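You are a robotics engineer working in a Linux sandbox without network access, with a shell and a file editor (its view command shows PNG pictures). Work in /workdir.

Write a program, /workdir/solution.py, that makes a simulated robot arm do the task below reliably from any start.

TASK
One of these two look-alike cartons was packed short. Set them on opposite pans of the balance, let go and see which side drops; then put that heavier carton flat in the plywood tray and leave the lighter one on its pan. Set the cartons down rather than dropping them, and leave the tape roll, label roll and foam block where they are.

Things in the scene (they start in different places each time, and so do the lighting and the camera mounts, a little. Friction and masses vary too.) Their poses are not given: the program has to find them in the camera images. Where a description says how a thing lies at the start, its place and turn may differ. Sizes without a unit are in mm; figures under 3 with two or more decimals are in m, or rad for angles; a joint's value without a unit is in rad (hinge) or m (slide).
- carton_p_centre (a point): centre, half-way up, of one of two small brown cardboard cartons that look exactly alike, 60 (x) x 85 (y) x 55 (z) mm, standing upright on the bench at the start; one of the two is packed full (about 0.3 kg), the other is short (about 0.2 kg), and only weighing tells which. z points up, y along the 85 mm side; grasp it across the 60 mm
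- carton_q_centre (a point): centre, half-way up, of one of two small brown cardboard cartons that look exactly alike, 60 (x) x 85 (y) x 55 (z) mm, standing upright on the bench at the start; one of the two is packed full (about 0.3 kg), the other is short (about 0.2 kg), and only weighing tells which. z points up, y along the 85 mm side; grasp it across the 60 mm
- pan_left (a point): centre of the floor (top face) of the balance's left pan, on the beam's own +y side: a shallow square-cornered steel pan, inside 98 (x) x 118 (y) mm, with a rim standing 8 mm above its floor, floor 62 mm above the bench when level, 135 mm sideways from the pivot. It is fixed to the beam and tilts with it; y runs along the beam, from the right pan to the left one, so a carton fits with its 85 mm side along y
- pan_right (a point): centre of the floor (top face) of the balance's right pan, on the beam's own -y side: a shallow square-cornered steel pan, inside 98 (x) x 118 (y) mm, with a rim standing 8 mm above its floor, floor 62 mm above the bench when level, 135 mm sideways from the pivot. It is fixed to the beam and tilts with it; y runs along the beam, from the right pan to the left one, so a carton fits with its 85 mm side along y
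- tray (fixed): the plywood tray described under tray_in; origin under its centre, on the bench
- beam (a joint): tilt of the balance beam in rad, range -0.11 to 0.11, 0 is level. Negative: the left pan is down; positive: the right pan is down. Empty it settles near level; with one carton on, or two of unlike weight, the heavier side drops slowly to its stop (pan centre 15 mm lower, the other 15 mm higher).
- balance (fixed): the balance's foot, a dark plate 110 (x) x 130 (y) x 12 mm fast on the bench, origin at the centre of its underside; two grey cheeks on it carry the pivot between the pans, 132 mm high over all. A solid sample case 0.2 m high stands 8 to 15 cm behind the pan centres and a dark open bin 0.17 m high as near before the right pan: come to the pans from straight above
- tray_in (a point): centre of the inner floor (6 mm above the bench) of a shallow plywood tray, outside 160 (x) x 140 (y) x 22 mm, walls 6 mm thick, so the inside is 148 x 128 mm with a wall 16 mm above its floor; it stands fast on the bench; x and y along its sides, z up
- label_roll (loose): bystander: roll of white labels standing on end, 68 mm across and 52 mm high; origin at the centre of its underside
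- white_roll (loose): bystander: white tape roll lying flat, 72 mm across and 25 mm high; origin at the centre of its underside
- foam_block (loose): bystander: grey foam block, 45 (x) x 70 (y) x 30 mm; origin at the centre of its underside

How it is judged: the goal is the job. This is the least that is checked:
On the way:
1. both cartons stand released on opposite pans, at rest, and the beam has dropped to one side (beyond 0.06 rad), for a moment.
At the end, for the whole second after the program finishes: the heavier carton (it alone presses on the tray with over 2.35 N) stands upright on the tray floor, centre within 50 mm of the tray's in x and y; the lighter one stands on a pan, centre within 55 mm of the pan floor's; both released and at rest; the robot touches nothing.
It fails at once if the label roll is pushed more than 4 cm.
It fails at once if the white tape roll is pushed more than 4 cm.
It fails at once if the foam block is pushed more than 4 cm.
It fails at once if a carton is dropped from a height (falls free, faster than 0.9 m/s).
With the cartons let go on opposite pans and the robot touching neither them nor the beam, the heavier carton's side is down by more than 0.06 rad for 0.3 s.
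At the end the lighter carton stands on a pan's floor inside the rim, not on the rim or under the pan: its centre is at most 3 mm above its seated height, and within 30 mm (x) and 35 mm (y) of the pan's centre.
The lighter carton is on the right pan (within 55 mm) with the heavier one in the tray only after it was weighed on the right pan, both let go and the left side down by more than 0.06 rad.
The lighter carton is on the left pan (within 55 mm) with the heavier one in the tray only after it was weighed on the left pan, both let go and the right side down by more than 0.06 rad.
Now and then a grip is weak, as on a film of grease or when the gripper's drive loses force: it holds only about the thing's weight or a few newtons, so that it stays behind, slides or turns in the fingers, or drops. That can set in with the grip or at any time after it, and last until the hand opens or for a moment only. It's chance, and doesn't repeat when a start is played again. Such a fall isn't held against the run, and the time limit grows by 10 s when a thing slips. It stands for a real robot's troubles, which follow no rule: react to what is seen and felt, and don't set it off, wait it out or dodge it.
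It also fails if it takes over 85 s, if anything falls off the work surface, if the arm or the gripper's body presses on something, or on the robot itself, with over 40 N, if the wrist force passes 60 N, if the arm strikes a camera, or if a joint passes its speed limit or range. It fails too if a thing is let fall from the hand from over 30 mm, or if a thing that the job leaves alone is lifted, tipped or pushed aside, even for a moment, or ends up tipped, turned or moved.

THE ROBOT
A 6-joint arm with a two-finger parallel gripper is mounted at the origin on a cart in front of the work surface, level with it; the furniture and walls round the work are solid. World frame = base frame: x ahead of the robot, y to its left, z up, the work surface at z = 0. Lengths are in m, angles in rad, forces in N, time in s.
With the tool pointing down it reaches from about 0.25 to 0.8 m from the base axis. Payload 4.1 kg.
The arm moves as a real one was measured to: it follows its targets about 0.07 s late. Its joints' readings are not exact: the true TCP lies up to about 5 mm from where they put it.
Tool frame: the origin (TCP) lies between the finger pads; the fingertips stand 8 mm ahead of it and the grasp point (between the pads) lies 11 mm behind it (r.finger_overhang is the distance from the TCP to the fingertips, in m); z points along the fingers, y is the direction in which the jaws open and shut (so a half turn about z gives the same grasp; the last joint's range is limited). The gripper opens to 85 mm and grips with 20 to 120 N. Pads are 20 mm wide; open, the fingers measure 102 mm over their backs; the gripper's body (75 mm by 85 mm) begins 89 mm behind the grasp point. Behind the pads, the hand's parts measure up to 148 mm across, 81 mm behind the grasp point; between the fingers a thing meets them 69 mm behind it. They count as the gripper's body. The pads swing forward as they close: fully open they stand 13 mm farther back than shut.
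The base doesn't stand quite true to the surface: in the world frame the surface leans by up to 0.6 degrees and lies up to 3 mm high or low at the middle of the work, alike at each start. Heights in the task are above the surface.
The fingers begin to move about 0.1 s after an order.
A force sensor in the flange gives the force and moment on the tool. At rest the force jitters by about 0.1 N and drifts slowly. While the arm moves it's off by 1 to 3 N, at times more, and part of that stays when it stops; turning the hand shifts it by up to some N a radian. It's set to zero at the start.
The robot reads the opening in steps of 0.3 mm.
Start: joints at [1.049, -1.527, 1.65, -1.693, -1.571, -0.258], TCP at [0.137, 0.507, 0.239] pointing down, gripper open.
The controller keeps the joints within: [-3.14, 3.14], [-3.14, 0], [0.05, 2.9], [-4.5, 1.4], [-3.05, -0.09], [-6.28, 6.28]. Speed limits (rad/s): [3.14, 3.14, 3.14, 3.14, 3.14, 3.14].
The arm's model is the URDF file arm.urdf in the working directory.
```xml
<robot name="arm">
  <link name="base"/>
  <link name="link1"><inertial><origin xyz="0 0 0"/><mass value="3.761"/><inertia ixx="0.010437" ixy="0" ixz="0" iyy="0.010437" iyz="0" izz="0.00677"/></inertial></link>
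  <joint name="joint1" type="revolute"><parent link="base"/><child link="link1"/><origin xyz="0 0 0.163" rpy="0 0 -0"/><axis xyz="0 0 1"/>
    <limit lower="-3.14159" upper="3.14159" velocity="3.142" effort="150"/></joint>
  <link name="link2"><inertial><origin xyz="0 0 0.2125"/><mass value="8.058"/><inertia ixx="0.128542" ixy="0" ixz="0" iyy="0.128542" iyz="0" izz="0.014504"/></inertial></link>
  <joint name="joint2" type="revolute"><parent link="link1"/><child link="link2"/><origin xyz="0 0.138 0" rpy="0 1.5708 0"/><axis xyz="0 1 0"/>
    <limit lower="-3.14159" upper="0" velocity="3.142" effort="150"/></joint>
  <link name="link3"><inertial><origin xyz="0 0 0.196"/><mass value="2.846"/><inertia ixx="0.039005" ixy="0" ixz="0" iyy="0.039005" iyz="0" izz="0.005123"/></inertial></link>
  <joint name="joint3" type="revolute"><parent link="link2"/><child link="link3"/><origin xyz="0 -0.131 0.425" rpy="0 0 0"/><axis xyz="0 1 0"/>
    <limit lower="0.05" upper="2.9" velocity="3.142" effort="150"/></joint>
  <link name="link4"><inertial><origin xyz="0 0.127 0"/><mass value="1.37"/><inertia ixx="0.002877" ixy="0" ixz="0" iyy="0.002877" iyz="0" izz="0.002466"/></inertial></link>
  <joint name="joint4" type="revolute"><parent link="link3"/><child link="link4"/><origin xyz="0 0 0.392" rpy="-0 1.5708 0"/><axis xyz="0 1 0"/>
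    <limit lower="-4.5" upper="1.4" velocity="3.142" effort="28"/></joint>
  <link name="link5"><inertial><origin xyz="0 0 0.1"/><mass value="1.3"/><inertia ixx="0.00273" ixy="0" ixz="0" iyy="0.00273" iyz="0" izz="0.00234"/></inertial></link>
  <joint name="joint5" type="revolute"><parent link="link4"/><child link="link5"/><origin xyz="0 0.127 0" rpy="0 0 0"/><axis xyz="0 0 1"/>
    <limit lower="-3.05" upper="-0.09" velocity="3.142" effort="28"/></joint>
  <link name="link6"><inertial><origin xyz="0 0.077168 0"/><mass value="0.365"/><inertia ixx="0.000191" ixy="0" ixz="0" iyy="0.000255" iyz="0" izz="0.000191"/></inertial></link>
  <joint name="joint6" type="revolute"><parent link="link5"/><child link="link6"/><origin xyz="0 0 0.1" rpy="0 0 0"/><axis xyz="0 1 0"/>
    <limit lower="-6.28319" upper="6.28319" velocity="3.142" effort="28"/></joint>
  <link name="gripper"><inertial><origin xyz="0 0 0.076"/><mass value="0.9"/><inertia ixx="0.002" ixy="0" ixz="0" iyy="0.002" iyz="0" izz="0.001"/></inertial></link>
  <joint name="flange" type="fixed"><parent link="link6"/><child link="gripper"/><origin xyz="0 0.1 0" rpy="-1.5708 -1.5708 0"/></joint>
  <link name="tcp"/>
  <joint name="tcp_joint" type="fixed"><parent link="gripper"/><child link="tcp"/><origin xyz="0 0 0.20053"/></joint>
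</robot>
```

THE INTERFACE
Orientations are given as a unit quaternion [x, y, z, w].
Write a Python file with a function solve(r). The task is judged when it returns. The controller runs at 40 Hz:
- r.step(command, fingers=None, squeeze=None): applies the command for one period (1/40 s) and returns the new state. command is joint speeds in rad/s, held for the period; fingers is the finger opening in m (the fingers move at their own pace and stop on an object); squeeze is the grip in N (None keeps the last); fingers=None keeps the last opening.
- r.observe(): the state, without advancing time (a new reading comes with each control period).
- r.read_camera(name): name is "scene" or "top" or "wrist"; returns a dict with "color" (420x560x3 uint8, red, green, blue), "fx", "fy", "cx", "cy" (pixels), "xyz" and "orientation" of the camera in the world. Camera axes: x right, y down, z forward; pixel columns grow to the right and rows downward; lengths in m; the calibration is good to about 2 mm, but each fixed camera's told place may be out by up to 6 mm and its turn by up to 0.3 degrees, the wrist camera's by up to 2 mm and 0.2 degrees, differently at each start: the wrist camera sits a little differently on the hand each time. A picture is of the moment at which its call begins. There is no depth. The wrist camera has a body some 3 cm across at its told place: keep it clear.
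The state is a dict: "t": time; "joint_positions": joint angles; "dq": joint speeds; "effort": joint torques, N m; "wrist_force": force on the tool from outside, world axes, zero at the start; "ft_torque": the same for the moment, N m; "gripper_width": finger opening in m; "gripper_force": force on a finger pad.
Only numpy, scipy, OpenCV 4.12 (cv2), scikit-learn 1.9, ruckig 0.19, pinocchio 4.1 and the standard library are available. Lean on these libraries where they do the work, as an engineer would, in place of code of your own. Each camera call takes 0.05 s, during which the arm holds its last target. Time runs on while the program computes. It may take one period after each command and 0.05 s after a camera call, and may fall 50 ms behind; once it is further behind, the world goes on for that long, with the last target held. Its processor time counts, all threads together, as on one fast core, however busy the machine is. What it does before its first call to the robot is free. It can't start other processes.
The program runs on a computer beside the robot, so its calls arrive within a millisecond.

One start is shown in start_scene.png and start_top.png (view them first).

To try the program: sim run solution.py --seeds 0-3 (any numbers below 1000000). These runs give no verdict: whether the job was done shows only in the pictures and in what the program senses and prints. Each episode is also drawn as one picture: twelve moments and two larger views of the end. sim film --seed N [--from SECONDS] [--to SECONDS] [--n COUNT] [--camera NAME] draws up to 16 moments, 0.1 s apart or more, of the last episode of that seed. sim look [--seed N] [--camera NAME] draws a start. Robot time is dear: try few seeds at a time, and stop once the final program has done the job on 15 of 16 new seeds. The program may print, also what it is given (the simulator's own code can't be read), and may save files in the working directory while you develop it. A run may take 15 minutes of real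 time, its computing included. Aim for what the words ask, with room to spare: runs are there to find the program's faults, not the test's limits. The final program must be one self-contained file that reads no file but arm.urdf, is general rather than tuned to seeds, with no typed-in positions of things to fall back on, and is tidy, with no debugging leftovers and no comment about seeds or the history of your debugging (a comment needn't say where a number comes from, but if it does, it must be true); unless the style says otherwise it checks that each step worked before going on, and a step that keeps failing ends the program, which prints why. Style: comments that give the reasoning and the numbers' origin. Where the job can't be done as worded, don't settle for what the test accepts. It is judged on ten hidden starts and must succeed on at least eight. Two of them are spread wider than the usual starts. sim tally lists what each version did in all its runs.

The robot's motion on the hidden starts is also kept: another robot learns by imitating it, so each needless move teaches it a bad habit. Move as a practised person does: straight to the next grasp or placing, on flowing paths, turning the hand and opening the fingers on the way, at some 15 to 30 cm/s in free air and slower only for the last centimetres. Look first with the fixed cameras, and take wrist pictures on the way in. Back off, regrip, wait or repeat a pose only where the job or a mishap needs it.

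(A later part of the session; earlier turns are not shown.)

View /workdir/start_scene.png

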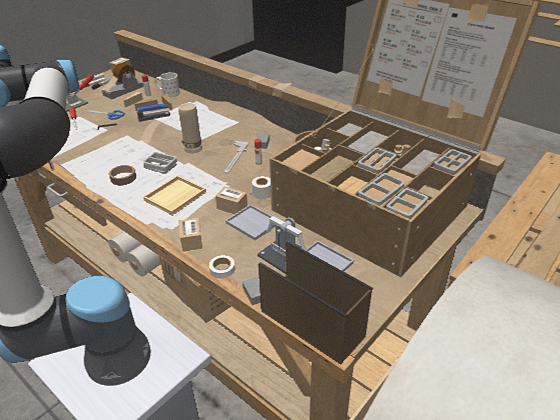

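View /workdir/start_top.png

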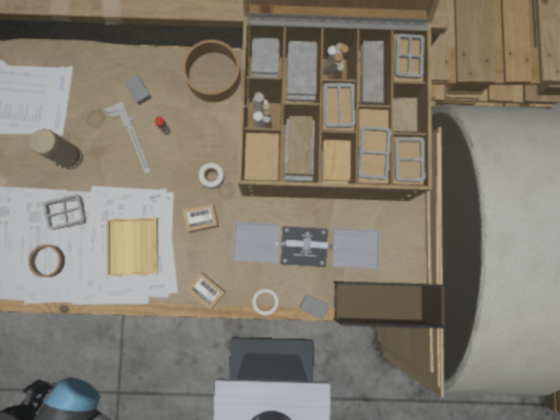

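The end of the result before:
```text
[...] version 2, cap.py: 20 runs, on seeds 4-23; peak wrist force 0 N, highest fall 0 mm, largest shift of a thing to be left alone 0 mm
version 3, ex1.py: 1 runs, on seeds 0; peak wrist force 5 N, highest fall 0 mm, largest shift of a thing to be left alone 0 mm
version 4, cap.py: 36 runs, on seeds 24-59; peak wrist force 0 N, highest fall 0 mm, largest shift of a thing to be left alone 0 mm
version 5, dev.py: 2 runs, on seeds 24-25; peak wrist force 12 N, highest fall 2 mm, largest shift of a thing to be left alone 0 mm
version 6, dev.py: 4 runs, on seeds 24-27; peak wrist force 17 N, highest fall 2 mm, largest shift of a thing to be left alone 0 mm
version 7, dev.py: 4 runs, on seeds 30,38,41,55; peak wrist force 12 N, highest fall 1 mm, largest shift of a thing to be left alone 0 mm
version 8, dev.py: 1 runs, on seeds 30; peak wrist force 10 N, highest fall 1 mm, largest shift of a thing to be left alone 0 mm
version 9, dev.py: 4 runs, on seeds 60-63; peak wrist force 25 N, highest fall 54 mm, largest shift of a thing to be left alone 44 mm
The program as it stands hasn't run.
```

```bash
cd /workdir && sed -n 520,1000p solution.py
```

```bash
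cd /workdir && sed -n 1000,1475p solution.py
```

```text
        room = np.minimum(joints - self.model.lowerPositionLimit, self.model.upperPositionLimit - joints)
        return hit and room.min() > 0.2 and min(self.data.oMi[k].translation[2] for k in (4, 5, 6)) > 0.095

    @property
    def pose(self):
        return self.forward(self.state["joint_positions"])

    @property
    def width(self):
        return self.state["gripper_width"]

    @property
    def has_carton(self):
        return self.holding and self.width > 2 * CARTON.min() - 0.005

    @property
    def force(self):
        """The wrist force over the last 0.25 s, which averages out the jitter of moving."""
        return np.mean(self.forces[-10:], 0)

    def add(self, delta, speed=CRUISE, start=0):
        self.path = overlaid(self.path, stroke(delta, speed), start)

    def tick(self, periods=1):
        self.path = self.path[min(periods, len(self.path) - 1):]
        speeds = (self.inverse(to_poses(self.path[0])[0], self.target) - self.target) / DT
        speeds /= max(1.0, np.abs(speeds).max() / 2.6)  # the joints' limit is 3.14 rad/s
        self.target = self.target + speeds * DT
        self.state = self.robot.step(speeds, fingers=self.fingers, squeeze=SQUEEZE)
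        self.forces.append(self.state["wrist_force"])
        if self.has_carton:
            self.last_held_at = self.path[0, :3]

    def run(self, leave=0, touch=None):
        """Play the path until `leave` periods remain. Stops, returning True, on `touch` N upward."""
        rest = self.force
        # 22 N is well over the sensor's error and well under the task's limits. A fresh grasp can
        # itself press the carton onto its support, which is let off as the hand rises.
        limit = max(22.0, np.linalg.norm(self.state["wrist_force"]) + 8)
        while len(self.path) > leave + 1:
            self.tick()
            force = self.state["wrist_force"]
            if touch and force[2] - rest[2] > touch:
                self.freeze()
                return True
            if np.linalg.norm(force) > limit:
                self.freeze()
                raise Mishap("the hand ran into something")
            if self.holding and not self.has_carton:
                self.brake()
                raise Mishap("the carton slipped out of the fingers")
            pad = self.state["gripper_force"] / SQUEEZE
            if self.holding and self.firm and pad < 0.5 and not touch:
                self.firm = False
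                self.brake()
                raise WeakGrip
            self.firm |= pad > 0.8
        return False

    def freeze(self):
        """Hold where the arm is now: the target runs ahead of it and would press on."""
        self.path = to_stance(self.pose)[None]
        self.tick()

    def brake(self):
        """Run out along the path within a quarter of a second."""
        if len(self.path) == 1:
            return
        self.path = resampled(self.path, np.arange(len(self.path)), np.cumsum(np.r_[0, np.linspace(1, 0, 10)]))
        while len(self.path) > 1:
            self.tick()

    def wait(self, seconds):
        for _ in range(round(seconds / DT)):
            self.tick()

    def shoot(self, camera):
        """A picture holds the target for two periods; a double step each side of it keeps the pace."""
        moving = len(self.path) > 1
        if moving:
            self.tick(2)
        shot, self.shot_state = self.robot.read_camera(camera), self.state
        if moving:
            self.tick(2)
        return shot

    def look(self):
        """A wrist picture. The view's `tool` is the hand's pose at that moment."""
        shot, state = self.shoot("wrist"), self.shot_state
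        tool = self.forward(state["joint_positions"])
        # The smear is taken as the picture's drift in 4 ms, for a point at the fingertips' depth.
        drift = np.linalg.inv(tool) @ self.forward(state["joint_positions"] + 0.004 * state["dq"])
        smear = shot["fx"] * (np.linalg.norm(drift[:2, 3]) / 0.3 + np.linalg.norm(pin.log3(drift[:3, :3])) / 3)
        view = View(shot, blockers=hand_blockers(tool, state["gripper_width"]), grain=np.clip(smear, 1.0, 2.2))
        view.tool = tool
        return view


# ------------------------------------------------------------------------------ the model of the bench

REACH = ((0.25, -0.6), (0.8, 0.6))  # the part of the bench that is searched: what the arm can reach


first = operator.itemgetter(0)


def turns(step, low=0, high=360):
    return tuple(np.radians(np.arange(low, high, step)))


# What a fallen carton may show from above: a look, the yaws to try it at, and the attitudes that
# show it with the look's x across the face's short way (and toward the header, if there is a label).
FALLEN_LOOKS = (
    (CARTON_LOOK, turns(15), [np.eye(4), frame(turn=np.pi / 2 * EY)]),
    (PLAIN_SIDE_LOOK, turns(15, 0, 180),
     [frame(turn=yaw * EZ) @ frame(turn=roll * EY) for yaw in turns(180) for roll in (np.pi, -np.pi / 2)]),
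    (PLAIN_END_LOOK, turns(15, 0, 90),
     [frame(turn=yaw * EZ) @ frame(turn=end * EX) for end in (np.pi / 2, -np.pi / 2) for yaw in turns(90)]))


class Carton:
    """`side` is the pan it stands on, or 0. On a pan, `pose` is in the beam's frame and rides with it."""

    def __init__(self, pose, vague=False):
        self.pose, self.side, self.vague = pose, 0, vague


class Bench:
    """Where everything is, first as the top camera sees it."""

    def __init__(self, shot):
        self.first_shot, self.shift, self.tilt = shot, np.zeros(3), 0.0
        top = View(shot)
        (guess, _), = top.find(BALANCE_LOOK, REACH, PAN_FLOOR, 0.006, turns(4, -44, 45))
        self.balance = shifted(guess, -PAN_FLOOR * EZ)
        if not self.refine_balance(top, slack=0.012, height=0.0):
            raise Failure("the balance is not to be seen")
        (guess, _), = top.find(TRAY_LOOK, REACH, 2 * TRAY[2], 0.006, turns(6, 0, 180))
        self.tray, fit = top.refine(TRAY_EDGES, shifted(guess, -2 * TRAY[2] * EZ), 0.009)
        if not sound(fit, 0.5):
            raise Failure("the tray is not to be seen")
        self.cartons = [Carton(pose) for pose in self.find_cartons(top)]
        if not self.cartons:
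            raise Failure("no carton is to be seen")
        if len(self.cartons) == 1:
            self.cartons.append(Carton(self.find_tucked([top]), vague=True))
        self.fixtures = self.find_walls(top) + self.find_bystanders(top)

    def find_cartons(self, top):
        pans, found = pan_boxes(self.balance, self.tilt), []
        for guess, _ in top.find(CARTON_LOOK, REACH, 2 * CARTON[2], 0.004, turns(15), 6):
            pose, fit = top.refine(face_edges(2, 1), shifted(guess, -CARTON[2] * EZ), 0.006, turn=0.13, boxes=pans)
            if sound(fit, 0.7, 70):  # a white roll fits the label's outline, but not the carton's too
                found.append(pose)
                if len(found) == 2:
                    break
        return found

    def find_tucked(self, views):
        """Place a carton that stands under a pan, from the corners that show.

        Each pose scores how much better the carton explains the visible cells than bare bench does.
        """
        cell, yaws, ground = 0.0025, turns(6), channels([[BENCH]])[0, 0]
        other, = (self.box(carton) for carton in self.cartons if not carton.vague)
        # Edges are blurred in the picture: leave out 3 mm more all round what is in the way.
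        hiding = [Box(pose, half + 0.003) for pose, half in [*balance_boxes(self.balance, self.tilt), other]]
        centre = self.pan_floor(LEFT)[:2, 3]
        grid = plan_grid(centre - 0.125, centre + 0.125, self.balance[2, 3] + 2 * CARTON[2], cell)
        evidence = np.zeros(grid.shape, np.float32)
        for view in views:
            seen, plan = view.sees(grid, hiding), view.plan(grid)
            bench = np.median(plan[seen], 0)
            change = (plan - bench) * ground[0] / bench[0]
            evidence += np.dstack([change, np.ones(seen.shape)]) * seen[..., None]
        scores = []
        for yaw in yaws:
            change = painted(CARTON_LOOK._replace(half=(0.054, 0.054)), yaw, cell) - ground
            scores.append(cv2.matchTemplate(evidence, np.dstack([2 * change, -(change ** 2).sum(-1)]), cv2.TM_CCORR))
        (pose, score), = peaks(scores, grid, yaws, 1, 1)
        print("DBG tucked",score)
        return shifted(pose, -CARTON[2] * EZ)

    def find_fallen(self, view, scene, spot, other):
        """The pose of a carton that lies near a spot, any way up and perhaps leaning; None if not seen.

        The wrist `view` finds it. The `scene` view, which sees its sides, helps tell which way up it is.
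        """
        hiding = [*balance_boxes(self.balance, self.tilt), *self.fixtures[:2]]
        supports = [(frame(self.shift[2] * EZ), np.inf), (self.floor(IN_TRAY), TRAY[:2])]
        supports += [(self.pan_floor(side, tilt), PAN) for side in (LEFT, RIGHT) for tilt in (-BEAM_STOP, BEAM_STOP)]

        def starts(face, attitude):
            """(Pose, freedom to lean) for each way that the carton could lie to show this face here."""
            sight = face[:3, 3] - view.eye
            half = CARTON[up_face(attitude)[0]]
            body = frame(-half * EZ) @ attitude
            for support, size in supports:
                eye, ray = into(support, view.eye), sight @ support[:3, :3]
                at = eye + ray * (2 * half - eye[2]) / ray[2]
                if np.all(np.abs(at[:2]) < size):
                    heading = support[:3, :3].T @ face[:3, 0]
                    yield support @ frame(at, np.arctan2(heading[1], heading[0]) * EZ) @ body, 0.0
            for turn, rise in (((0, 0, 0), 0), ((0, 0, 0), 0.1), *((0.4 * axis, 0) for axis in (EX, -EX, EY, -EY))):
                yield shifted(face, -rise * sight) @ frame(turn=turn) @ body, 0.2

        def attempt(start, lean):
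            pose, fit = view.refine(carton_edges(start), start, 0.006, 0.015 if lean else 0.002, lean, 0.13, hiding)
            sunk = (pose[2, 3] - np.abs(pose[2, :3]) @ CARTON) < self.shift[2] - 0.008
            # Leaning lets an outline fit more easily, so it has to fit clearly better to be believed.
            return -np.inf if sunk else merit(fit) - (0.2 * fit.seen if lean else 0), pose

        best, ways = (26, None), []  # a plain face has some 56 edge points: three in four must be found
        taken = view.pixels(self.box(other).pose[:3, 3] + CARTON[2] * EZ)
        for look, yaws, attitudes in FALLEN_LOOKS:
            for z in (0.065, 0.125):  # about the top of a carton on the bench, and of one on a pan
                for face, _ in view.find(look, (spot[:2] - 0.14, spot[:2] + 0.14), z, 0.004, yaws, 3):
                    if np.linalg.norm(view.pixels(face[:3, 3]) - taken) > 30:
                        for attitude in attitudes[:2]:
                            match = max(itertools.starmap(attempt, starts(face, attitude)), key=first)
                            if match[0] > best[0]:
                                best, ways = match, [match[1] @ attitude.T @ way for way in attitudes]
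            if best[0] > 60:  # more than a plain face could score
                return best[1]
        print("DBG fallen", best[0])

        def evidence(pose):
            return sum(merit(v.refine(carton_edges(pose), pose, slack, 0.002, turn=0.03, boxes=hiding)[1])
                       for v, slack in ((view, 0.002), (scene, 0.02)))

        return max(ways, key=evidence, default=None)

    def find_walls(self, top):
        """The case and the bin show as long dark bands behind and before the balance."""
        cell, (x, y) = 0.003, self.balance[:2, 3]
        bench = np.median(top.plan(plan_grid((x - 0.12, y - 0.2), (x + 0.12, y + 0.4), 0.0, cell))[..., 0])
        walls = []
        # The camera looks at the case's front, whose foot is the near edge, and down on the bin's rim.
        for away, seen_at, height in ((1, 0.0, CASE_TOP), (-1, BIN_TOP, BIN_TOP)):
            grid = plan_grid((0.05, y - 0.45), (0.2, y + 0.45), seen_at, cell)
            grid[..., 0] = x + away * grid[..., 0]
            dark = np.uint8(top.plan(grid)[..., 0] < 0.8 * bench)
            band = cv2.morphologyEx(dark, cv2.MORPH_OPEN, np.ones((1, 2 * int(0.08 / cell) + 1), np.uint8),
                                    borderValue=0)
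            band[~band[:, np.abs(grid[0, :, 1] - y + 0.1) < 0.15].any(1)] = 0
            if not band.any():
                raise Failure("the case or the bin beside the balance is not to be seen")
            row = np.flatnonzero(band.any(1))[0]
            ys = grid[0, band[row:row + 4].any(0), 1]
            xs = sorted((grid[row, 0, 0], grid[row, 0, 0] + away * 0.15))
            walls.append(block(np.eye(4), (xs[0], ys[0] - cell, 0), (xs[1], ys[-1] + cell, height)))
        # The bench ends somewhere beyond the right pan, with a big pipe past it: keep to this side.
        return [*walls, block(self.balance, (-0.15, -0.35, 0), (0.15, -PAN_ARM - PAN[1] - 0.025, 0.27))]

    def find_bystanders(self, top):
        boxes = []
        for look, (radius, height) in zip(ROLL_LOOKS, ROLLS):
            (pose, score), = top.find(look, REACH, height, 0.004, (0.0,))
            if score > 0.75:  # a square stands in for the roll, with a flat side to the nearer carton
                x, y = min((carton.pose[:2, 3] - pose[:2, 3] for carton in self.cartons), key=np.linalg.norm)
                boxes.append(block(pose @ frame(turn=np.arctan2(y, x) * EZ),
                                   (-radius, -radius, -height), (radius, radius, 0)))
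        for guess, _ in top.find(FOAM_LOOK, REACH, 2 * FOAM[2], 0.006, turns(15, 0, 180), 3):
            pose, fit = top.refine(FOAM_EDGES, shifted(guess, -FOAM[2] * EZ), 0.006)
            if sound(fit, 0.85):
                return [*boxes, Box(pose, FOAM)]
        return boxes

    def refine_balance(self, view, slack=0.006, height=0.005, swing=0.0, boxes=()):
        def model(step):
            pose = nudged(self.balance, (*step[:3], 0, 0, step[3]))
            return joined(moved(FOOT_EDGES, pose), moved(PAN_EDGES, beam_frame(pose, self.tilt + step[4])))

        fit = view.fit(model, np.maximum((slack, slack, height, 3 * slack, swing), 1e-4), (0, 1, 3, 4),
                       [*boxes, *balance_boxes(self.balance, self.tilt)[2:4]])
        if sound(fit, 0.55, 20):
            self.balance = nudged(self.balance, (*fit.step[:3], 0, 0, fit.step[3]))
            self.tilt = np.clip(self.tilt + fit.step[4], -BEAM_STOP, BEAM_STOP)
        return sound(fit, 0.55, 20)

    def register(self, offset):
        """The top camera's error is much the same all over the bench: take it out of everything."""
        self.shift = offset
        self.balance, self.tray = shifted(self.balance, offset), shifted(self.tray, offset)
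        self.fixtures = [Box(shifted(pose, offset), half) for pose, half in self.fixtures]
        for carton in self.cartons:
            carton.pose = shifted(carton.pose, offset)

    @property
    def beam(self):
        return beam_frame(self.balance, self.tilt)

    def box(self, carton):
        return Box(self.beam @ carton.pose if carton.side else carton.pose, CARTON)

    def obstacles(self, without=None, tilt=None):
        surface = block(frame(self.shift[2] * EZ), (-2, -2, -1), (2, 2, 0))
        tray = Box(self.tray @ frame(TRAY[2] * EZ), TRAY)
        return [*balance_boxes(self.balance, self.tilt if tilt is None else tilt), surface, tray, *self.fixtures,
                *(self.box(carton) for carton in self.cartons if carton is not without)]

    def other(self, carton):
        return self.cartons[self.cartons[0] is carton]

    def pan_floor(self, side, tilt=None):
        return beam_frame(self.balance, self.tilt if tilt is None else tilt) @ frame((0, side * PAN_ARM, PAN_FLOOR))

    def floor(self, place, carton=None):
        """The middle of the surface that a carton is to be set on."""
        if place == IN_TRAY:
            return self.tray @ frame(TRAY_FLOOR * EZ)
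        if place == ON_BENCH:  # the roomiest spot on the way from the left pan to the tray
            spots = np.linspace(self.pan_floor(LEFT, 0.0)[:3, 3], self.tray[:3, 3], 16) * (1, 1, 0) + self.shift[2] * EZ
            spots = [frame(spot + aside * EX) for spot in spots for aside in (0, -0.05, 0.05)]
            things = [*pan_boxes(self.balance, 0.0), Box(self.tray, TRAY), *self.fixtures,
                      self.box(self.other(carton))]
            return spots[gaps(spots, np.array([[0, 0, 0.03, 0]]), things).min(1).argmax()]
        return self.pan_floor(place)

    def in_tray(self, carton):
        return seated(self.box(carton).pose, self.floor(IN_TRAY), TRAY[:2] - 0.006)

    def record(self, carton, pose):
        """Note where a carton is. One that is inside a pan, at whatever tilt, is put exactly on its floor."""
        carton.pose, carton.side, carton.vague = pose, 0, False
        for side in (LEFT, RIGHT):
            tilt = np.clip(side * (into(self.balance, pose[:3, 3])[2] - PAN_FLOOR - CARTON[2]) / PAN_ARM,
                           -BEAM_STOP, BEAM_STOP)
            if self.other(carton).side != side and seated(pose, self.pan_floor(side, tilt), PAN_INSIDE):
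                local = np.linalg.inv(beam_frame(self.balance, tilt)) @ pose
                yaw = np.arctan2(local[1, 0], local[0, 0])
                carton.pose, carton.side = frame((*local[:2, 3], PAN_FLOOR + CARTON[2]), yaw * EZ), side
                self.tilt = tilt

    def settle(self):
        """With fewer than two cartons on it, the beam's tilt follows from where they are."""
        if not all(carton.side for carton in self.cartons):
            self.tilt = -BEAM_STOP * sum(carton.side for carton in self.cartons)


def seated(pose, floor, inside):
    """Whether a carton stands upright on a floor, within the walls round it."""
    local = np.linalg.inv(floor) @ pose
    extent = np.abs(local[:2, 3]) + np.abs(local[:2, :2]) @ CARTON[:2]
    return local[2, 2] > np.cos(0.15) and abs(local[2, 3] - CARTON[2]) < 0.012 and np.all(extent < inside + 0.001)


# -------------------------------------------------------------------------------------------- planning

# `pose` is the tool's. `stand` is the attitude that the carton is to be set down in.
Grasp = namedtuple("Grasp", "cost pose opening stand")


def grasp_table():
    """Grasps in the frame of a carton as it is to stand, best first.

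    The best is upright and central with the fingertips 20 mm off the carton's bottom, which leaves
    35 mm of pad bearing and clears the tray's 16 mm wall. The others are for a carton beside or
    under a pan, or tipped over: shallower, nearer one end, or with the hand slanting in over it.
    """
    table = []
    for slant, along, rise, opening, flip, end in itertools.product(
            (0, 12, 22, 32, 45, 55, 65), (0, 0.012, 0.022, 0.03, 0.036, 0.042, -0.012), (0, 0.007, 0.014, -0.006),
            OPENINGS, (0, np.pi), (0, np.pi)):
        repeat = slant == 0 and (along < 0 or along == 0 < end)
        off_the_corner = slant > 40 and (along > 0.03 or rise > 0.01)
        if not repeat and not off_the_corner:
            pad = frame(turn=end * EZ) @ frame((0, along, 0.0045 + rise), -np.radians(slant) * EX)
            tool = pad @ frame(turn=np.pi * EX) @ frame((0, 0, 0.012 - fingertip(0.06)), (np.pi / 2 + flip) * EZ)
            cost = slant / 25 + abs(along) / 0.015 + abs(rise) / 0.008 + (opening != OPENINGS[0]) / 2
            table.append(Grasp(cost, tool, opening, None))
    return sorted(table, key=first)


GRASPS = grasp_table()


def stands(pose):
    """Attitudes that one move can bring a carton to, turning it up to a quarter about the jaws' axis.

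    From upright or on end that is upright. On its side or upside down it must first be stood on end.
    """
    axis, sign = up_face(pose)
    if axis == 1 or (axis, sign) == (2, 1):
        return [np.eye(4)]
    jaws_along_x = frame(turn=np.pi / 2 * EY) if axis == 0 else np.eye(4)
    return [frame(turn=quarter * EX) @ jaws_along_x for quarter in (np.pi / 2, -np.pi / 2)]


def half_sizes(stand):
    return np.abs(stand[:3, :3]) @ CARTON


def crowding(gap):
    """Cost of a clearance: none from 9 mm up, and out of the question below TIGHT."""
    return np.inf if gap < TIGHT else max(0.0, 0.009 - gap) / 0.003


def choose_grasp(arm, pose, obstacles, limit=np.inf):
    """The cheapest grasp with room for the hand, in the world; None if all cost more than `limit`."""
    best = None
    for grasp, stand in itertools.product(GRASPS, stands(pose)):
        if grasp.cost >= limit:
            break
        tool = pose @ stand.T @ grasp.pose
        stance = to_stance(tool)
        slant = np.linalg.norm(stance[4:])
        if slant > np.radians(70) or abs(grasp.pose[1, 3]) > half_sizes(stand)[1]:
            continue
        # The hand has to turn to the grasp, and then to +y for the pans.
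        cost = grasp.cost + 2 * slant ** 2 + (abs(stance[3] - arm.path[-1, 3]) + abs(stance[3] - np.pi / 2)) / 2
        if cost < limit:
            line = [tool @ frame(-back * EZ) for back in (0, 0.02, 0.05)]
            cost += crowding(gaps(line, hand_balls(grasp.opening), obstacles).min())
        if cost < limit and arm.reaches(stance):
            best, limit = Grasp(cost, tool, grasp.opening, stand), cost
    return best


def conflict(path, approach, balls, obstacles):
    """The (period, box) at which a path comes too near something, or None.

    The clearance asked for tapers off, to what there is room for, toward the upright line through
    the path's start and the line of approach to its end.
    The box is moved to the front of the list, to be tried first on the next path.
    """
    periods = np.r_[0:len(path) - 1:2, len(path) - 1]
    path = path[periods]
    poses = to_poses(path)
    gone = np.linalg.norm(path[:, :2] - path[0, :2], axis=1)
    left = np.linalg.norm(np.cross(path[:, :3] - path[-1, :3], approach / np.linalg.norm(approach)), axis=1)
    rising = (gone < 0.002) & (np.diff(path[:, 2], prepend=path[0, 2]) > 0)  # the way the hand came down
    for k, box in enumerate(obstacles):
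        gap = gaps(poses, balls, [box])[:, 0]
        need = np.minimum(min(gap[0], TIGHT) + 0.4 * gone, min(gap[-1], TIGHT) + 0.4 * left) - 0.002
        short = ~rising * (np.minimum(need, np.clip(min(gap[0], gap[-1]) - 0.002, 0.6 * MARGIN, MARGIN)) - gap)
        if short.max() > 0:
            obstacles.insert(0, obstacles.pop(k))
            return periods[short.argmax()], box
    return None


def plan_route(start, goal, approach, lift, balls, obstacles):
    """A flowing path that rises by `lift`, crosses over, and arrives along `approach`.

    It starts out low and direct, and gives way where it meets something: bowing aside from the case
    or the bin, staying straight for longer at the end in question, or crossing higher.
    """
    hover = goal - np.r_[approach, 0, 0, 0]
    slanted = np.linalg.norm(approach[:2]) > 0.025
    if not slanted:
        hover[:2] = goal[:2]
    chord = hover[:2] - start[:2]
    aside = chord[::-1] * (1, -1) / max(np.linalg.norm(chord), 1e-6)
    may_bow = np.linalg.norm(chord) > 0.1 and not slanted
    height, depart, arrive, bow = min(start[2] + lift, hover[2]), 0.03, 0.03, 0.0
    for _ in range(60):
        leave, above = start.copy(), hover.copy()
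        leave[2] = max(start[2] + (lift and max(lift, depart + 0.025)), height)
        above[2] = max(hover[2], height)
        path = blend([start, leave, above, *[hover] * int(slanted), goal], depart, arrive)
        if bow:
            share = np.clip((path[:, :2] - start[:2]) @ chord / (chord @ chord), 0, 1)
            path[:, :2] += np.outer(4 * share * (1 - share), bow * aside)
        trouble = conflict(path, goal[:3] - hover[:3], balls, obstacles)
        if trouble is None:
            return paced(path)
        (x, y, z), (pose, half) = path[trouble[0], :3], trouble[1]
        nearest = apply(pose, np.clip(into(pose, np.array([x, y, z])), -half, half))
        away = np.sign(((x, y) - nearest[:2]) @ aside)
        at_start = np.hypot(*((x, y) - start[:2])) < np.hypot(*((x, y) - hover[:2]))
        if may_bow and pose[2, 3] + half[2] > BIN_TOP - 0.01 and away and 0 <= away * bow < 0.07:
            bow += 0.015 * away
        elif at_start and z < leave[2] - 0.012 and depart < leave[2] - start[2] - 0.03:
            depart += 0.015
        elif not at_start and z < above[2] - 0.012 and arrive < above[2] - goal[2] - 0.03:
            arrive += 0.015
        elif height < 0.33:
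            height = max(height, z) + 0.012
        else:
            break
```

```text
            break
    raise Mishap("there is no clear path")


def way_out(start, balls, obstacles, pans):
    """The shortest level pull, just off the bench, after which a held carton can go straight up."""
    least = np.minimum(gaps(to_poses(start), balls, obstacles)[0], TIGHT) - 0.002
    rise = np.outer(np.linspace(0, 0.09, 10), np.r_[EZ, 0, 0, 0])

    def passes(stances):
        return np.all(gaps(to_poses(stances), balls, obstacles) >= least)

    if passes(start + rise):
        return np.zeros(6)
    for distance, heading in itertools.product(np.arange(0.02, 0.15, 0.015), turns(20)):
        pull = np.array([distance * np.cos(heading), distance * np.sin(heading), 0.004, 0, 0, 0])
        if (gaps(to_poses(start + pull + rise), balls, pans).min() > 0.01 and passes(start + pull + rise)
                and passes(np.linspace(start, start + pull, 12))):
            return pull
    raise Mishap("the carton is boxed in")


# --------------------------------------------------------------------------------------------- the job

class Job:
    def __init__(self, robot):
        self.arm = Arm(robot)
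        self.bench = Bench(self.arm.shoot("top"))
        self.registered = False
        self.carton = None  # the one being dealt with
        self.hold = None  # its pose in the tool frame, while it is held
        self.heavy = None

    def say(self, text):
        print(f"{self.arm.state['t']:5.1f} s  {text}")

    def run(self):
        mishaps = 0
        while True:
            try:
                if self.advance():
                    return self.say("done")
            except Mishap as mishap:
                self.say(f"mishap: {mishap}")
                mishaps += 1
                if mishaps > TRIES:
                    raise Failure(f"too many mishaps, the last being that {mishap}") from None
                self.recover()

    def advance(self):
        """Do the next step that the state of the bench calls for. True when there is none left."""
        bench = self.bench
        loose = [carton for carton in bench.cartons if not carton.side]
        if self.heavy and bench.in_tray(self.heavy):
            self.withdraw()
            self.confirm(bench.other(self.heavy))
            return True
        if self.heavy:
            self.move(self.heavy, IN_TRAY)
        elif loose:
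            self.move(*self.next_load(loose))
        else:
            self.weigh()
        return False

    def next_load(self, loose):
        """Left pan first makes the shortest trip; right pan first lifts the left one off a carton."""
        bench = self.bench
        if len(loose) == 1:
            return loose[0], -bench.other(loose[0]).side
        if loose[1].vague:
            return loose[0], RIGHT

        def effort(carton, tilt):
            pans = [Box(pose @ frame(0.02 * EZ), half + 0.02 * EZ) for pose, half in pan_boxes(bench.balance, tilt)]
            if gaps(carton.pose, carton_balls(np.eye(4)), pans).min() < 0.002:
                return 100.0  # the pan would come down on it
            grasp = choose_grasp(self.arm, carton.pose, bench.obstacles(carton, tilt), limit=4.0)
            return grasp.cost if grasp else 6.0

        def cost(option):
            carton, side = option
            return (effort(carton, bench.tilt) + effort(bench.other(carton), -side * BEAM_STOP) + (side == RIGHT)
                    + np.linalg.norm(carton.pose[:2, 3] - self.arm.path[0, :2]))

        return min(((carton, side) for carton in loose for side in (LEFT, RIGHT)), key=cost)

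    def move(self, carton, place):
        self.carton = carton
        stand = self.pick(carton)
        if up_face(stand) == (2, 1):
            self.set_down(carton, place, stand)
        else:
            self.set_down(carton, ON_BENCH, stand)
            self.search(carton, carton.pose[:3, 3])  # on end, it shows its labels for sure

    # ---- moving

    def balls(self):
        if self.arm.holding:
            return np.r_[hand_balls(2 * CARTON[0]), carton_balls(self.hold)]
        return hand_balls(self.arm.fingers or OPENINGS[0])

    def go(self, goal, approach, obstacles):
        """Queue a route from the end of the present path, starting as that path dies away."""
        arm = self.arm
        start, goal, balls = arm.path[-1], to_stance(goal), self.balls()
        route = blend([start, goal])
        lined_up = length((goal - start) * (1, 1, 0, 1, 1, 1)) < 0.02
        if not lined_up or conflict(route, EZ, balls, obstacles):
            among_things = gaps(to_poses(start), balls, obstacles).min() < MARGIN
            route = plan_route(start, goal, approach, 0.055 * among_things, balls, obstacles)
        arm.path = overlaid(arm.path, route - start, max(0, len(arm.path) - 6))

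    def steer(self, goal):
        """Fold a small correction into the path under way. For a large one, stop and return False."""
        delta = to_stance(goal) - self.arm.path[-1]
        if length(delta) > 0.025:
            self.arm.brake()
            return False
        self.arm.add(delta)
        return True

    def withdraw(self):
        """Straight up, until the fingertips are above a carton that they were round."""
        if np.linalg.norm(self.arm.path[-1, :3] - self.bench.box(self.carton).pose[:3, 3]) < 0.05:
            self.arm.add(np.r_[0.06 * EZ, 0, 0, 0])
            self.arm.run()

    def view_from_above(self, spot, height, without=None):
        """Take a wrist picture with a spot near its middle: the camera looks back under the hand."""
        offset = (0.02, 0.065 - 0.15 * (height + 0.18 - spot[2]))
        goal = to_poses([*(spot[:2] - offset), height, np.pi / 2, 0, 0])[0]
        self.go(goal, -0.001 * EZ, self.bench.obstacles(without))
        self.arm.run()
        return self.arm.look()

    def close_hand(self):
        arm = self.arm
        arm.fingers = 0.04
        for _ in range(30):
            before = arm.width
            arm.tick()
            if arm.width < OPENINGS[1] - 0.004 and before - arm.width < 0.0005:
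                break
        if not 0.051 < arm.width < 0.064:  # 60 mm, or 55 on its side, less 2 mm that the pads give
            raise Mishap(f"the fingers closed to {1000 * arm.width:.0f} mm, not on the carton's sides")
        arm.holding = arm.firm = True
        arm.tick()

    def open_hand(self, opening):
        arm = self.arm
        arm.fingers, arm.holding = opening, False
        for _ in range(60):
            arm.tick()
            if arm.width > opening - 0.005:
                return
        raise Failure("the fingers do not open")

    # ---- picking

    def pick(self, carton):
        """Grasp the carton. Returns the attitude that it is to be set down in."""
        arm, bench = self.arm, self.bench
        if carton.vague:
            self.uncover(carton)
        for _ in range(TRIES):
            grasp = choose_grasp(arm, bench.box(carton).pose, bench.obstacles(carton))
            if grasp is None:
                raise Failure("there is no room to grasp the carton")
            self.say(f"DBG grasp {grasp.cost:.2f} {to_stance(grasp.pose).round(3)} {grasp.opening}")
            self.hold = np.linalg.inv(grasp.pose) @ bench.box(carton).pose
            self.go(grasp.pose, 0.09 * grasp.pose[:3, 2], bench.obstacles())
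            arm.run(leave=31)
            arm.fingers = grasp.opening
            self.sight(carton)
            goal = bench.box(carton).pose @ np.linalg.inv(self.hold)
            room = gaps(goal, hand_balls(grasp.opening), bench.obstacles(carton)).min()
            if room < TIGHT / 2:
                arm.brake()
            elif self.steer(goal):
                break
        else:
            raise Mishap("the carton is never where it was last seen")
        arm.run(leave=3)  # the fingers take 0.1 s to start
        carton.pose, carton.side = bench.box(carton).pose, 0
        self.close_hand()
        self.say("grasped a carton")
        return grasp.stand

    def sight(self, carton):
        """Measure the carton on the way in, with a second picture if the first will not do."""
        arm, bench = self.arm, self.bench
        before = bench.box(carton).pose
        slack = 0.009 if self.registered else 0.018  # the top camera's told pose may be out by some 15 mm
        hiding = [*balance_boxes(bench.balance, bench.tilt), bench.box(bench.other(carton))]
        for _ in range(2):
            pose, fit = arm.look().refine(carton_edges(before), before, slack, 0.01, boxes=hiding)
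            self.say(f"DBG sight {fit.step.round(4)} {fit[1:]} {arm.pose[:3,3].round(3)}")
            if sound(fit):
                if not self.registered:
                    bench.register(pose[:3, 3] - before[:3, 3])
                    self.registered = True
                carton.pose = np.linalg.inv(bench.beam) @ pose if carton.side else pose
                return
            arm.wait(0.075)
        if fit.seen > 40 or not self.registered:  # else too little of it shows from here to say more
            arm.brake()
            raise Mishap("the carton is not where it was expected")

    def uncover(self, carton):
        """With the pan over it raised, look at a hidden carton from near by."""
        bench = self.bench
        views = [self.view_from_above(carton.pose[:3, 3] + 0.02 * EY, 0.17)]
        bench.refine_balance(views[0])
        if bench.first_shot:  # good for as long as the carton has not been touched
            level = [Box(pose, half + 0.003) for pose, half in pan_boxes(bench.balance, 0.0)]
            views.append(View(bench.first_shot, bench.shift, level))
            bench.first_shot = None
        guess = bench.find_tucked(views)
        pose, fit = views[0].refine(carton_edges(guess), guess, 0.003, turn=0.08,
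                                    boxes=pan_boxes(bench.balance, bench.tilt))
        self.say(f"DBG uncover {fit} {guess[:3,3]} {np.arctan2(guess[1,0],guess[0,0])}")
        bench.record(carton, pose if sound(fit, count=10) else guess)

    # ---- placing

    def choose_seat(self, carton, place, stand):
        """The carton's pose on the floor that it is bound for, and how far the fingers may open there."""
        bench, options = self.bench, []
        if place in (LEFT, RIGHT):
            # There are 19 mm to spare each side; 8 may be spent on keeping the hand off the case or the bin.
            spots = [((x, 0.002 * place), yaw) for x in (0, -0.004, 0.004, -0.008, 0.008) for yaw in (0, np.pi)]
        else:
            spots = [((0, 0), yaw) for yaw in turns(90 if place == IN_TRAY else 30)]
        seats = [frame((*xy, half_sizes(stand)[2]), yaw * EZ) @ stand for xy, yaw in spots]
        tools = bench.floor(place, carton) @ np.array(seats) @ np.linalg.inv(self.hold)
        for opening in OPENINGS:
            # The fingers are meant to come near the floor's own surroundings, so mind only the taller things.
            tall = [box for box in bench.obstacles(carton) if place == ON_BENCH or box.pose[2, 3] + box.half[2] > 0.1]
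            for seat, tool, gap in zip(seats, tools, gaps(tools, hand_balls(opening), tall).min(1)):
                turning = np.linalg.norm((to_stance(tool) - self.arm.path[-1])[3:])
                cost = turning + abs(seat[0, 3]) / 0.008 + (opening != OPENINGS[0]) / 2 + max(0, 0.012 - gap) / 0.002
                options.append((cost, seat, opening, tool))
        for cost, seat, opening, tool in sorted(options, key=first):
            if self.arm.reaches(to_stance(tool)):
                self.say(f"DBG seat {cost:.2f} {seat[:3,3]} {opening} {to_stance(tool).round(3)}")
                return seat, opening
        raise Failure("the carton cannot be brought to its place")

    def seat_goal(self, place, seat, above):
        """The hand's pose with the held carton a little above its seat."""
        return self.bench.floor(place, self.carton) @ frame(above * EZ) @ seat @ np.linalg.inv(self.hold)

    def carry(self, carton, place, stand):
        """Take the held carton to just above its place. Returns the seat and the opening to let go with."""
        arm, bench = self.arm, self.bench
        origin = arm.path[-1]
        pull = way_out(origin, self.balls(), bench.obstacles(carton), pan_boxes(bench.balance, bench.tilt))
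        if pull.any():
            self.say(f"DBG pull {pull}")
            arm.add(pull, 0.15)
        bench.settle()
        for _ in range(TRIES):
            try:
                seat, opening = self.choose_seat(carton, place, stand)
                self.go(self.seat_goal(place, seat, 0.005), -0.055 * EZ, bench.obstacles(carton))
                arm.run(leave=22)
                view = arm.look()
                if self.check_hold(view) and self.check_place(view, place, seat):
                    arm.run(leave=7)
                    return seat, opening
            except WeakGrip:
                aside = np.linalg.norm(np.linspace(origin, origin + pull, 15)[:, :2] - arm.path[-1, :2], axis=1).min()
                rise = arm.path[-1, 2] - origin[2]
                if aside < 0.012 and rise < 0.05:  # barely off the surface: put it back for a fresh grip
                    arm.add(np.r_[-rise * EZ, 0, 0, 0], 0.1)
                    arm.run(touch=6.0)
                    carton.pose = arm.pose @ self.hold
                    self.open_hand(OPENINGS[1])
                    raise Mishap("the grip was weak") from None
                if not arm.has_carton:
                    raise Mishap("the carton slipped out of the fingers") from None
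                self.say("the grip has weakened")
                self.check_hold(arm.look())
        raise Mishap("the carton keeps shifting in the fingers")

    def set_down(self, carton, place, stand):
        """Carry the held carton to a place, lower it until it is borne, let go and check."""
        arm, bench = self.arm, self.bench
        seat, opening = self.carry(carton, place, stand)

        def goal(above):
            return self.seat_goal(place, seat, above)

        if place in (LEFT, RIGHT):
            # The pan gives, so the hand follows it down: with the first carton to just short of the
            # stop, with the second to level, from where the beam has to show which way it goes.
            second = bool(bench.other(carton).side)
            bench.tilt = 0.0 if second else -place * BEAM_STOP
            arm.add(to_stance(goal(0.0 if second else 0.002)) - arm.path[-1], PRESS)
            touched = arm.run(touch=12.0 if second else 6.0)
        else:
            arm.add(to_stance(goal(-0.01)) - arm.path[-1], CREEP)
            touched = arm.run(touch=4.5)
        self.say(f"DBG touch {touched} {(arm.pose-goal(0))[:3,3].round(4)}")
        expected = arm.pose @ self.hold
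        self.open_hand(opening)
        pose, fit = arm.look().refine(carton_edges(expected), expected, 0.006, 0.013, lean=0.08)
        self.say(f"DBG released {fit.step.round(4)} {fit[1:]} {into(bench.floor(place,carton),pose[:3,3]).round(4)}")
        bench.record(carton, pose if sound(fit) else expected)
        there = {IN_TRAY: bench.in_tray(carton), ON_BENCH: True}.get(place, carton.side == place)
        if not there or (place != ON_BENCH and fit.seen > 40 and not sound(fit)):
            raise Mishap("the carton is not properly in its place")
        bench.settle()
        self.say("set it " + {LEFT: "on the left pan", RIGHT: "on the right pan"}.get(place, place))

    def check_hold(self, view):
        """See how the carton lies in the fingers. If it has shifted, stop the arm and return False."""
        arm, tool = self.arm, view.tool

        def slid(step):
            return frame(step[:3], step[3] * EY) @ self.hold

        def attempt(guess, spread):
            fit = view.fit(lambda step: moved(face_edges(2, 1), tool @ slid(guess + step)), spread, range(4))
            return fit._replace(step=guess + fit.step)

        fit = attempt(np.zeros(4), (0.005, 0.003, 0.005, 0.01))
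        self.say(f"DBG hold {fit.step.round(4)} {fit[1:]}")
        if fit.seen < 40:  # a slanted hand hides the carton's top from its own camera
            return True
        unmoved = sound(fit, 0.6)
        if not unmoved:  # a weak grip lets it slide down between the pads, or swing about their axis
            arm.brake()
            fit = max((attempt(np.array([0, 0, drop, swing]), (0.009, 0.001, 0.008, 0.1))
                       for drop in (0, 0.014, 0.028) for swing in np.linspace(-0.8, 0.8, 9)), key=merit)
            self.say(f"DBG hold2 {fit.step.round(4)} {fit[1:]}")
            if not (sound(fit, 0.6) and arm.has_carton):
                raise Mishap("the carton is no longer where it was in the fingers")
        self.hold = slid(fit.step)
        return unmoved

    def check_place(self, view, place, seat):
        """Aim by what shows of the tray or the balance. If that takes a new route, stop and return False."""
        bench = self.bench
        hiding = [Box(view.tool @ self.hold, CARTON + 0.002), bench.box(bench.other(self.carton))]
        if place == IN_TRAY:
            pose, fit = view.refine(TRAY_EDGES, bench.tray, 0.009, 0.003, turn=0.03, boxes=hiding)
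            self.say(f"DBG tray {fit.step.round(4)} {fit[1:]}")
            if sound(fit, 0.6, 15):
                bench.tray = pose
        elif place != ON_BENCH:
            b=bench.balance
            ok=bench.refine_balance(view, swing=0.002 if abs(bench.tilt) > 0.1 else 0.015, boxes=hiding)
            self.say(f"DBG balance {ok} {(bench.balance-b)[:3,3].round(4)} {bench.tilt:.3f}")
        return self.steer(self.seat_goal(place, seat, 0.005))

    # ---- weighing

    def weigh(self):
        """Lift the hand clear and read the beam's tilt from the height of the carton under the camera."""
        arm, bench, carton = self.arm, self.bench, self.carton

        def riding(step):
            return beam_frame(bench.balance, step[0]) @ frame((*step[1:], 0)) @ carton.pose

        if np.linalg.norm(arm.path[-1, 4:]) > 0.3:
            self.view_from_above(bench.box(carton).pose[:3, 3], 0.17)
        self.withdraw()
        self.confirm(bench.other(carton))
        readings = []
        while len(readings) < 25:
            fit = arm.look().fit(lambda step: moved(face_edges(2, 1), riding(step)),
                                 (1.4 * BEAM_STOP, 0.004, 0.004), range(3))
            self.say(f"DBG weigh {fit.step.round(4)} {fit[1:]}")
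            if not sound(fit):
                raise Mishap("the carton on the pan is not to be seen")
            readings.append(fit.step[0])
            # Settled: well over to one side, and no longer moving since the reading 0.3 s before.
            if len(readings) > 1 and abs(readings[-1]) > 0.065 and abs(readings[-1] - readings[-2]) < 0.01:
                bench.tilt = np.sign(readings[-1]) * BEAM_STOP
                carton.pose = np.linalg.inv(bench.beam) @ riding(fit.step)
                down = LEFT if bench.tilt < 0 else RIGHT
                self.heavy = carton if carton.side == down else bench.other(carton)
                return self.say(f"the {'left' if down == LEFT else 'right'} pan is down ({readings[-1]:+.3f} rad)")
            arm.wait(0.25)
        raise Failure("the beam does not settle on either side")

    # ---- checking and recovering

    def still_there(self, carton):
        """Whether a fixed camera sees the carton where it should be; the arm may hide it from one."""
        bench = self.bench
        pose = bench.box(carton).pose
        for camera, shift, slack in (("top", bench.shift, 0.009), ("scene", 0.0, 0.024)):
            view = View(self.arm.shoot(camera), shift)
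            _, fit = view.refine(carton_edges(pose), pose, slack, boxes=pan_boxes(bench.balance, bench.tilt))
            self.say(f"DBG confirm {camera} {fit.step.round(4)} {fit[1:]}")
            if sound(fit, 0.6, 35):
                return True
        return False

    def confirm(self, carton):
        if not self.still_there(carton):
            self.carton = carton
            raise Mishap("the other carton is not to be seen on its pan")

    def recover(self):
        """Empty the hand, then find the carton again, and the other one if it has been knocked."""
        arm, bench, carton = self.arm, self.bench, self.carton
        other = bench.other(carton)
        if arm.has_carton:
            self.put_down_by_feel(carton)
        spot = arm.last_held_at if arm.holding else bench.box(carton).pose[:3, 3]
        self.open_hand(OPENINGS[0])
        self.find_again(carton, spot)
        if not (other.vague or self.still_there(other)):
            before = bench.box(other).pose[:3, 3]
            self.find_again(other, before)
            if np.linalg.norm(bench.box(other).pose[:3, 3] - before) > 0.04:
                self.heavy = None  # both have moved, and they look alike
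        if self.heavy and not bench.other(self.heavy).side:
            self.heavy = None
        bench.settle()

    def put_down_by_feel(self, carton):
        """For a carton held in an unknown way: lower it onto free bench until it is borne."""
        arm, bench = self.arm, self.bench
        spot = bench.floor(ON_BENCH, carton)[:3, 3]
        arm.holding = False  # nothing more can be done for it if it slips now
        self.go(to_poses([*(spot + 0.1 * EZ), np.pi / 2, 0, 0])[0], -0.001 * EZ, bench.obstacles(carton))
        arm.run()
        arm.add(np.r_[-0.09 * EZ, 0, 0, 0], PRESS)
        arm.run(touch=5.0)
        carton.pose = arm.pose @ self.hold
        self.open_hand(OPENINGS[0])

    def find_again(self, carton, spot):
        """Most often the carton has simply stayed behind, in plain view from where the hand stopped."""
        bench = self.bench
        last = bench.box(carton).pose
        pose, fit = self.arm.look().refine(carton_edges(last), last, 0.012, 0.008, turn=0.2,
                                           boxes=pan_boxes(bench.balance, bench.tilt))
        self.say(f"DBG stayed {fit.step.round(4)} {fit[1:]}")
        if sound(fit, 0.7, 30):
            bench.record(carton, pose)
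        else:
            self.search(carton, spot)

    def search(self, carton, spot):
        """Look down on the spot where a carton fell, and failing that to either side of it."""
        arm, bench = self.arm, self.bench
        other = bench.other(carton)
        if arm.path[-1, 2] < 0.19:
            arm.add(np.r_[0.06 * EZ, 0, 0, 0])
        carton.side = 0
        bench.settle()
        for aside in (0, -0.13, 0.13):
            middle = np.r_[spot[:2] + (0, aside), 0.06]
            if into(bench.balance, middle)[1] < -PAN_ARM - PAN[1]:
                continue
            view = self.view_from_above(middle, 0.27, carton)
            bench.refine_balance(view, swing=2 * BEAM_STOP, boxes=[bench.box(other)])
            pose = bench.find_fallen(view, View(arm.shoot("scene")), middle, other)
            if pose is not None:
                self.say(f"found it again {pose[:3].round(3)}")
                return bench.record(carton, pose)
        raise Failure("the carton is not to be found")


def solve(r):
    try:
        Job(r).run()
    except Failure as failure:
        print(f"giving up: {failure}")
```

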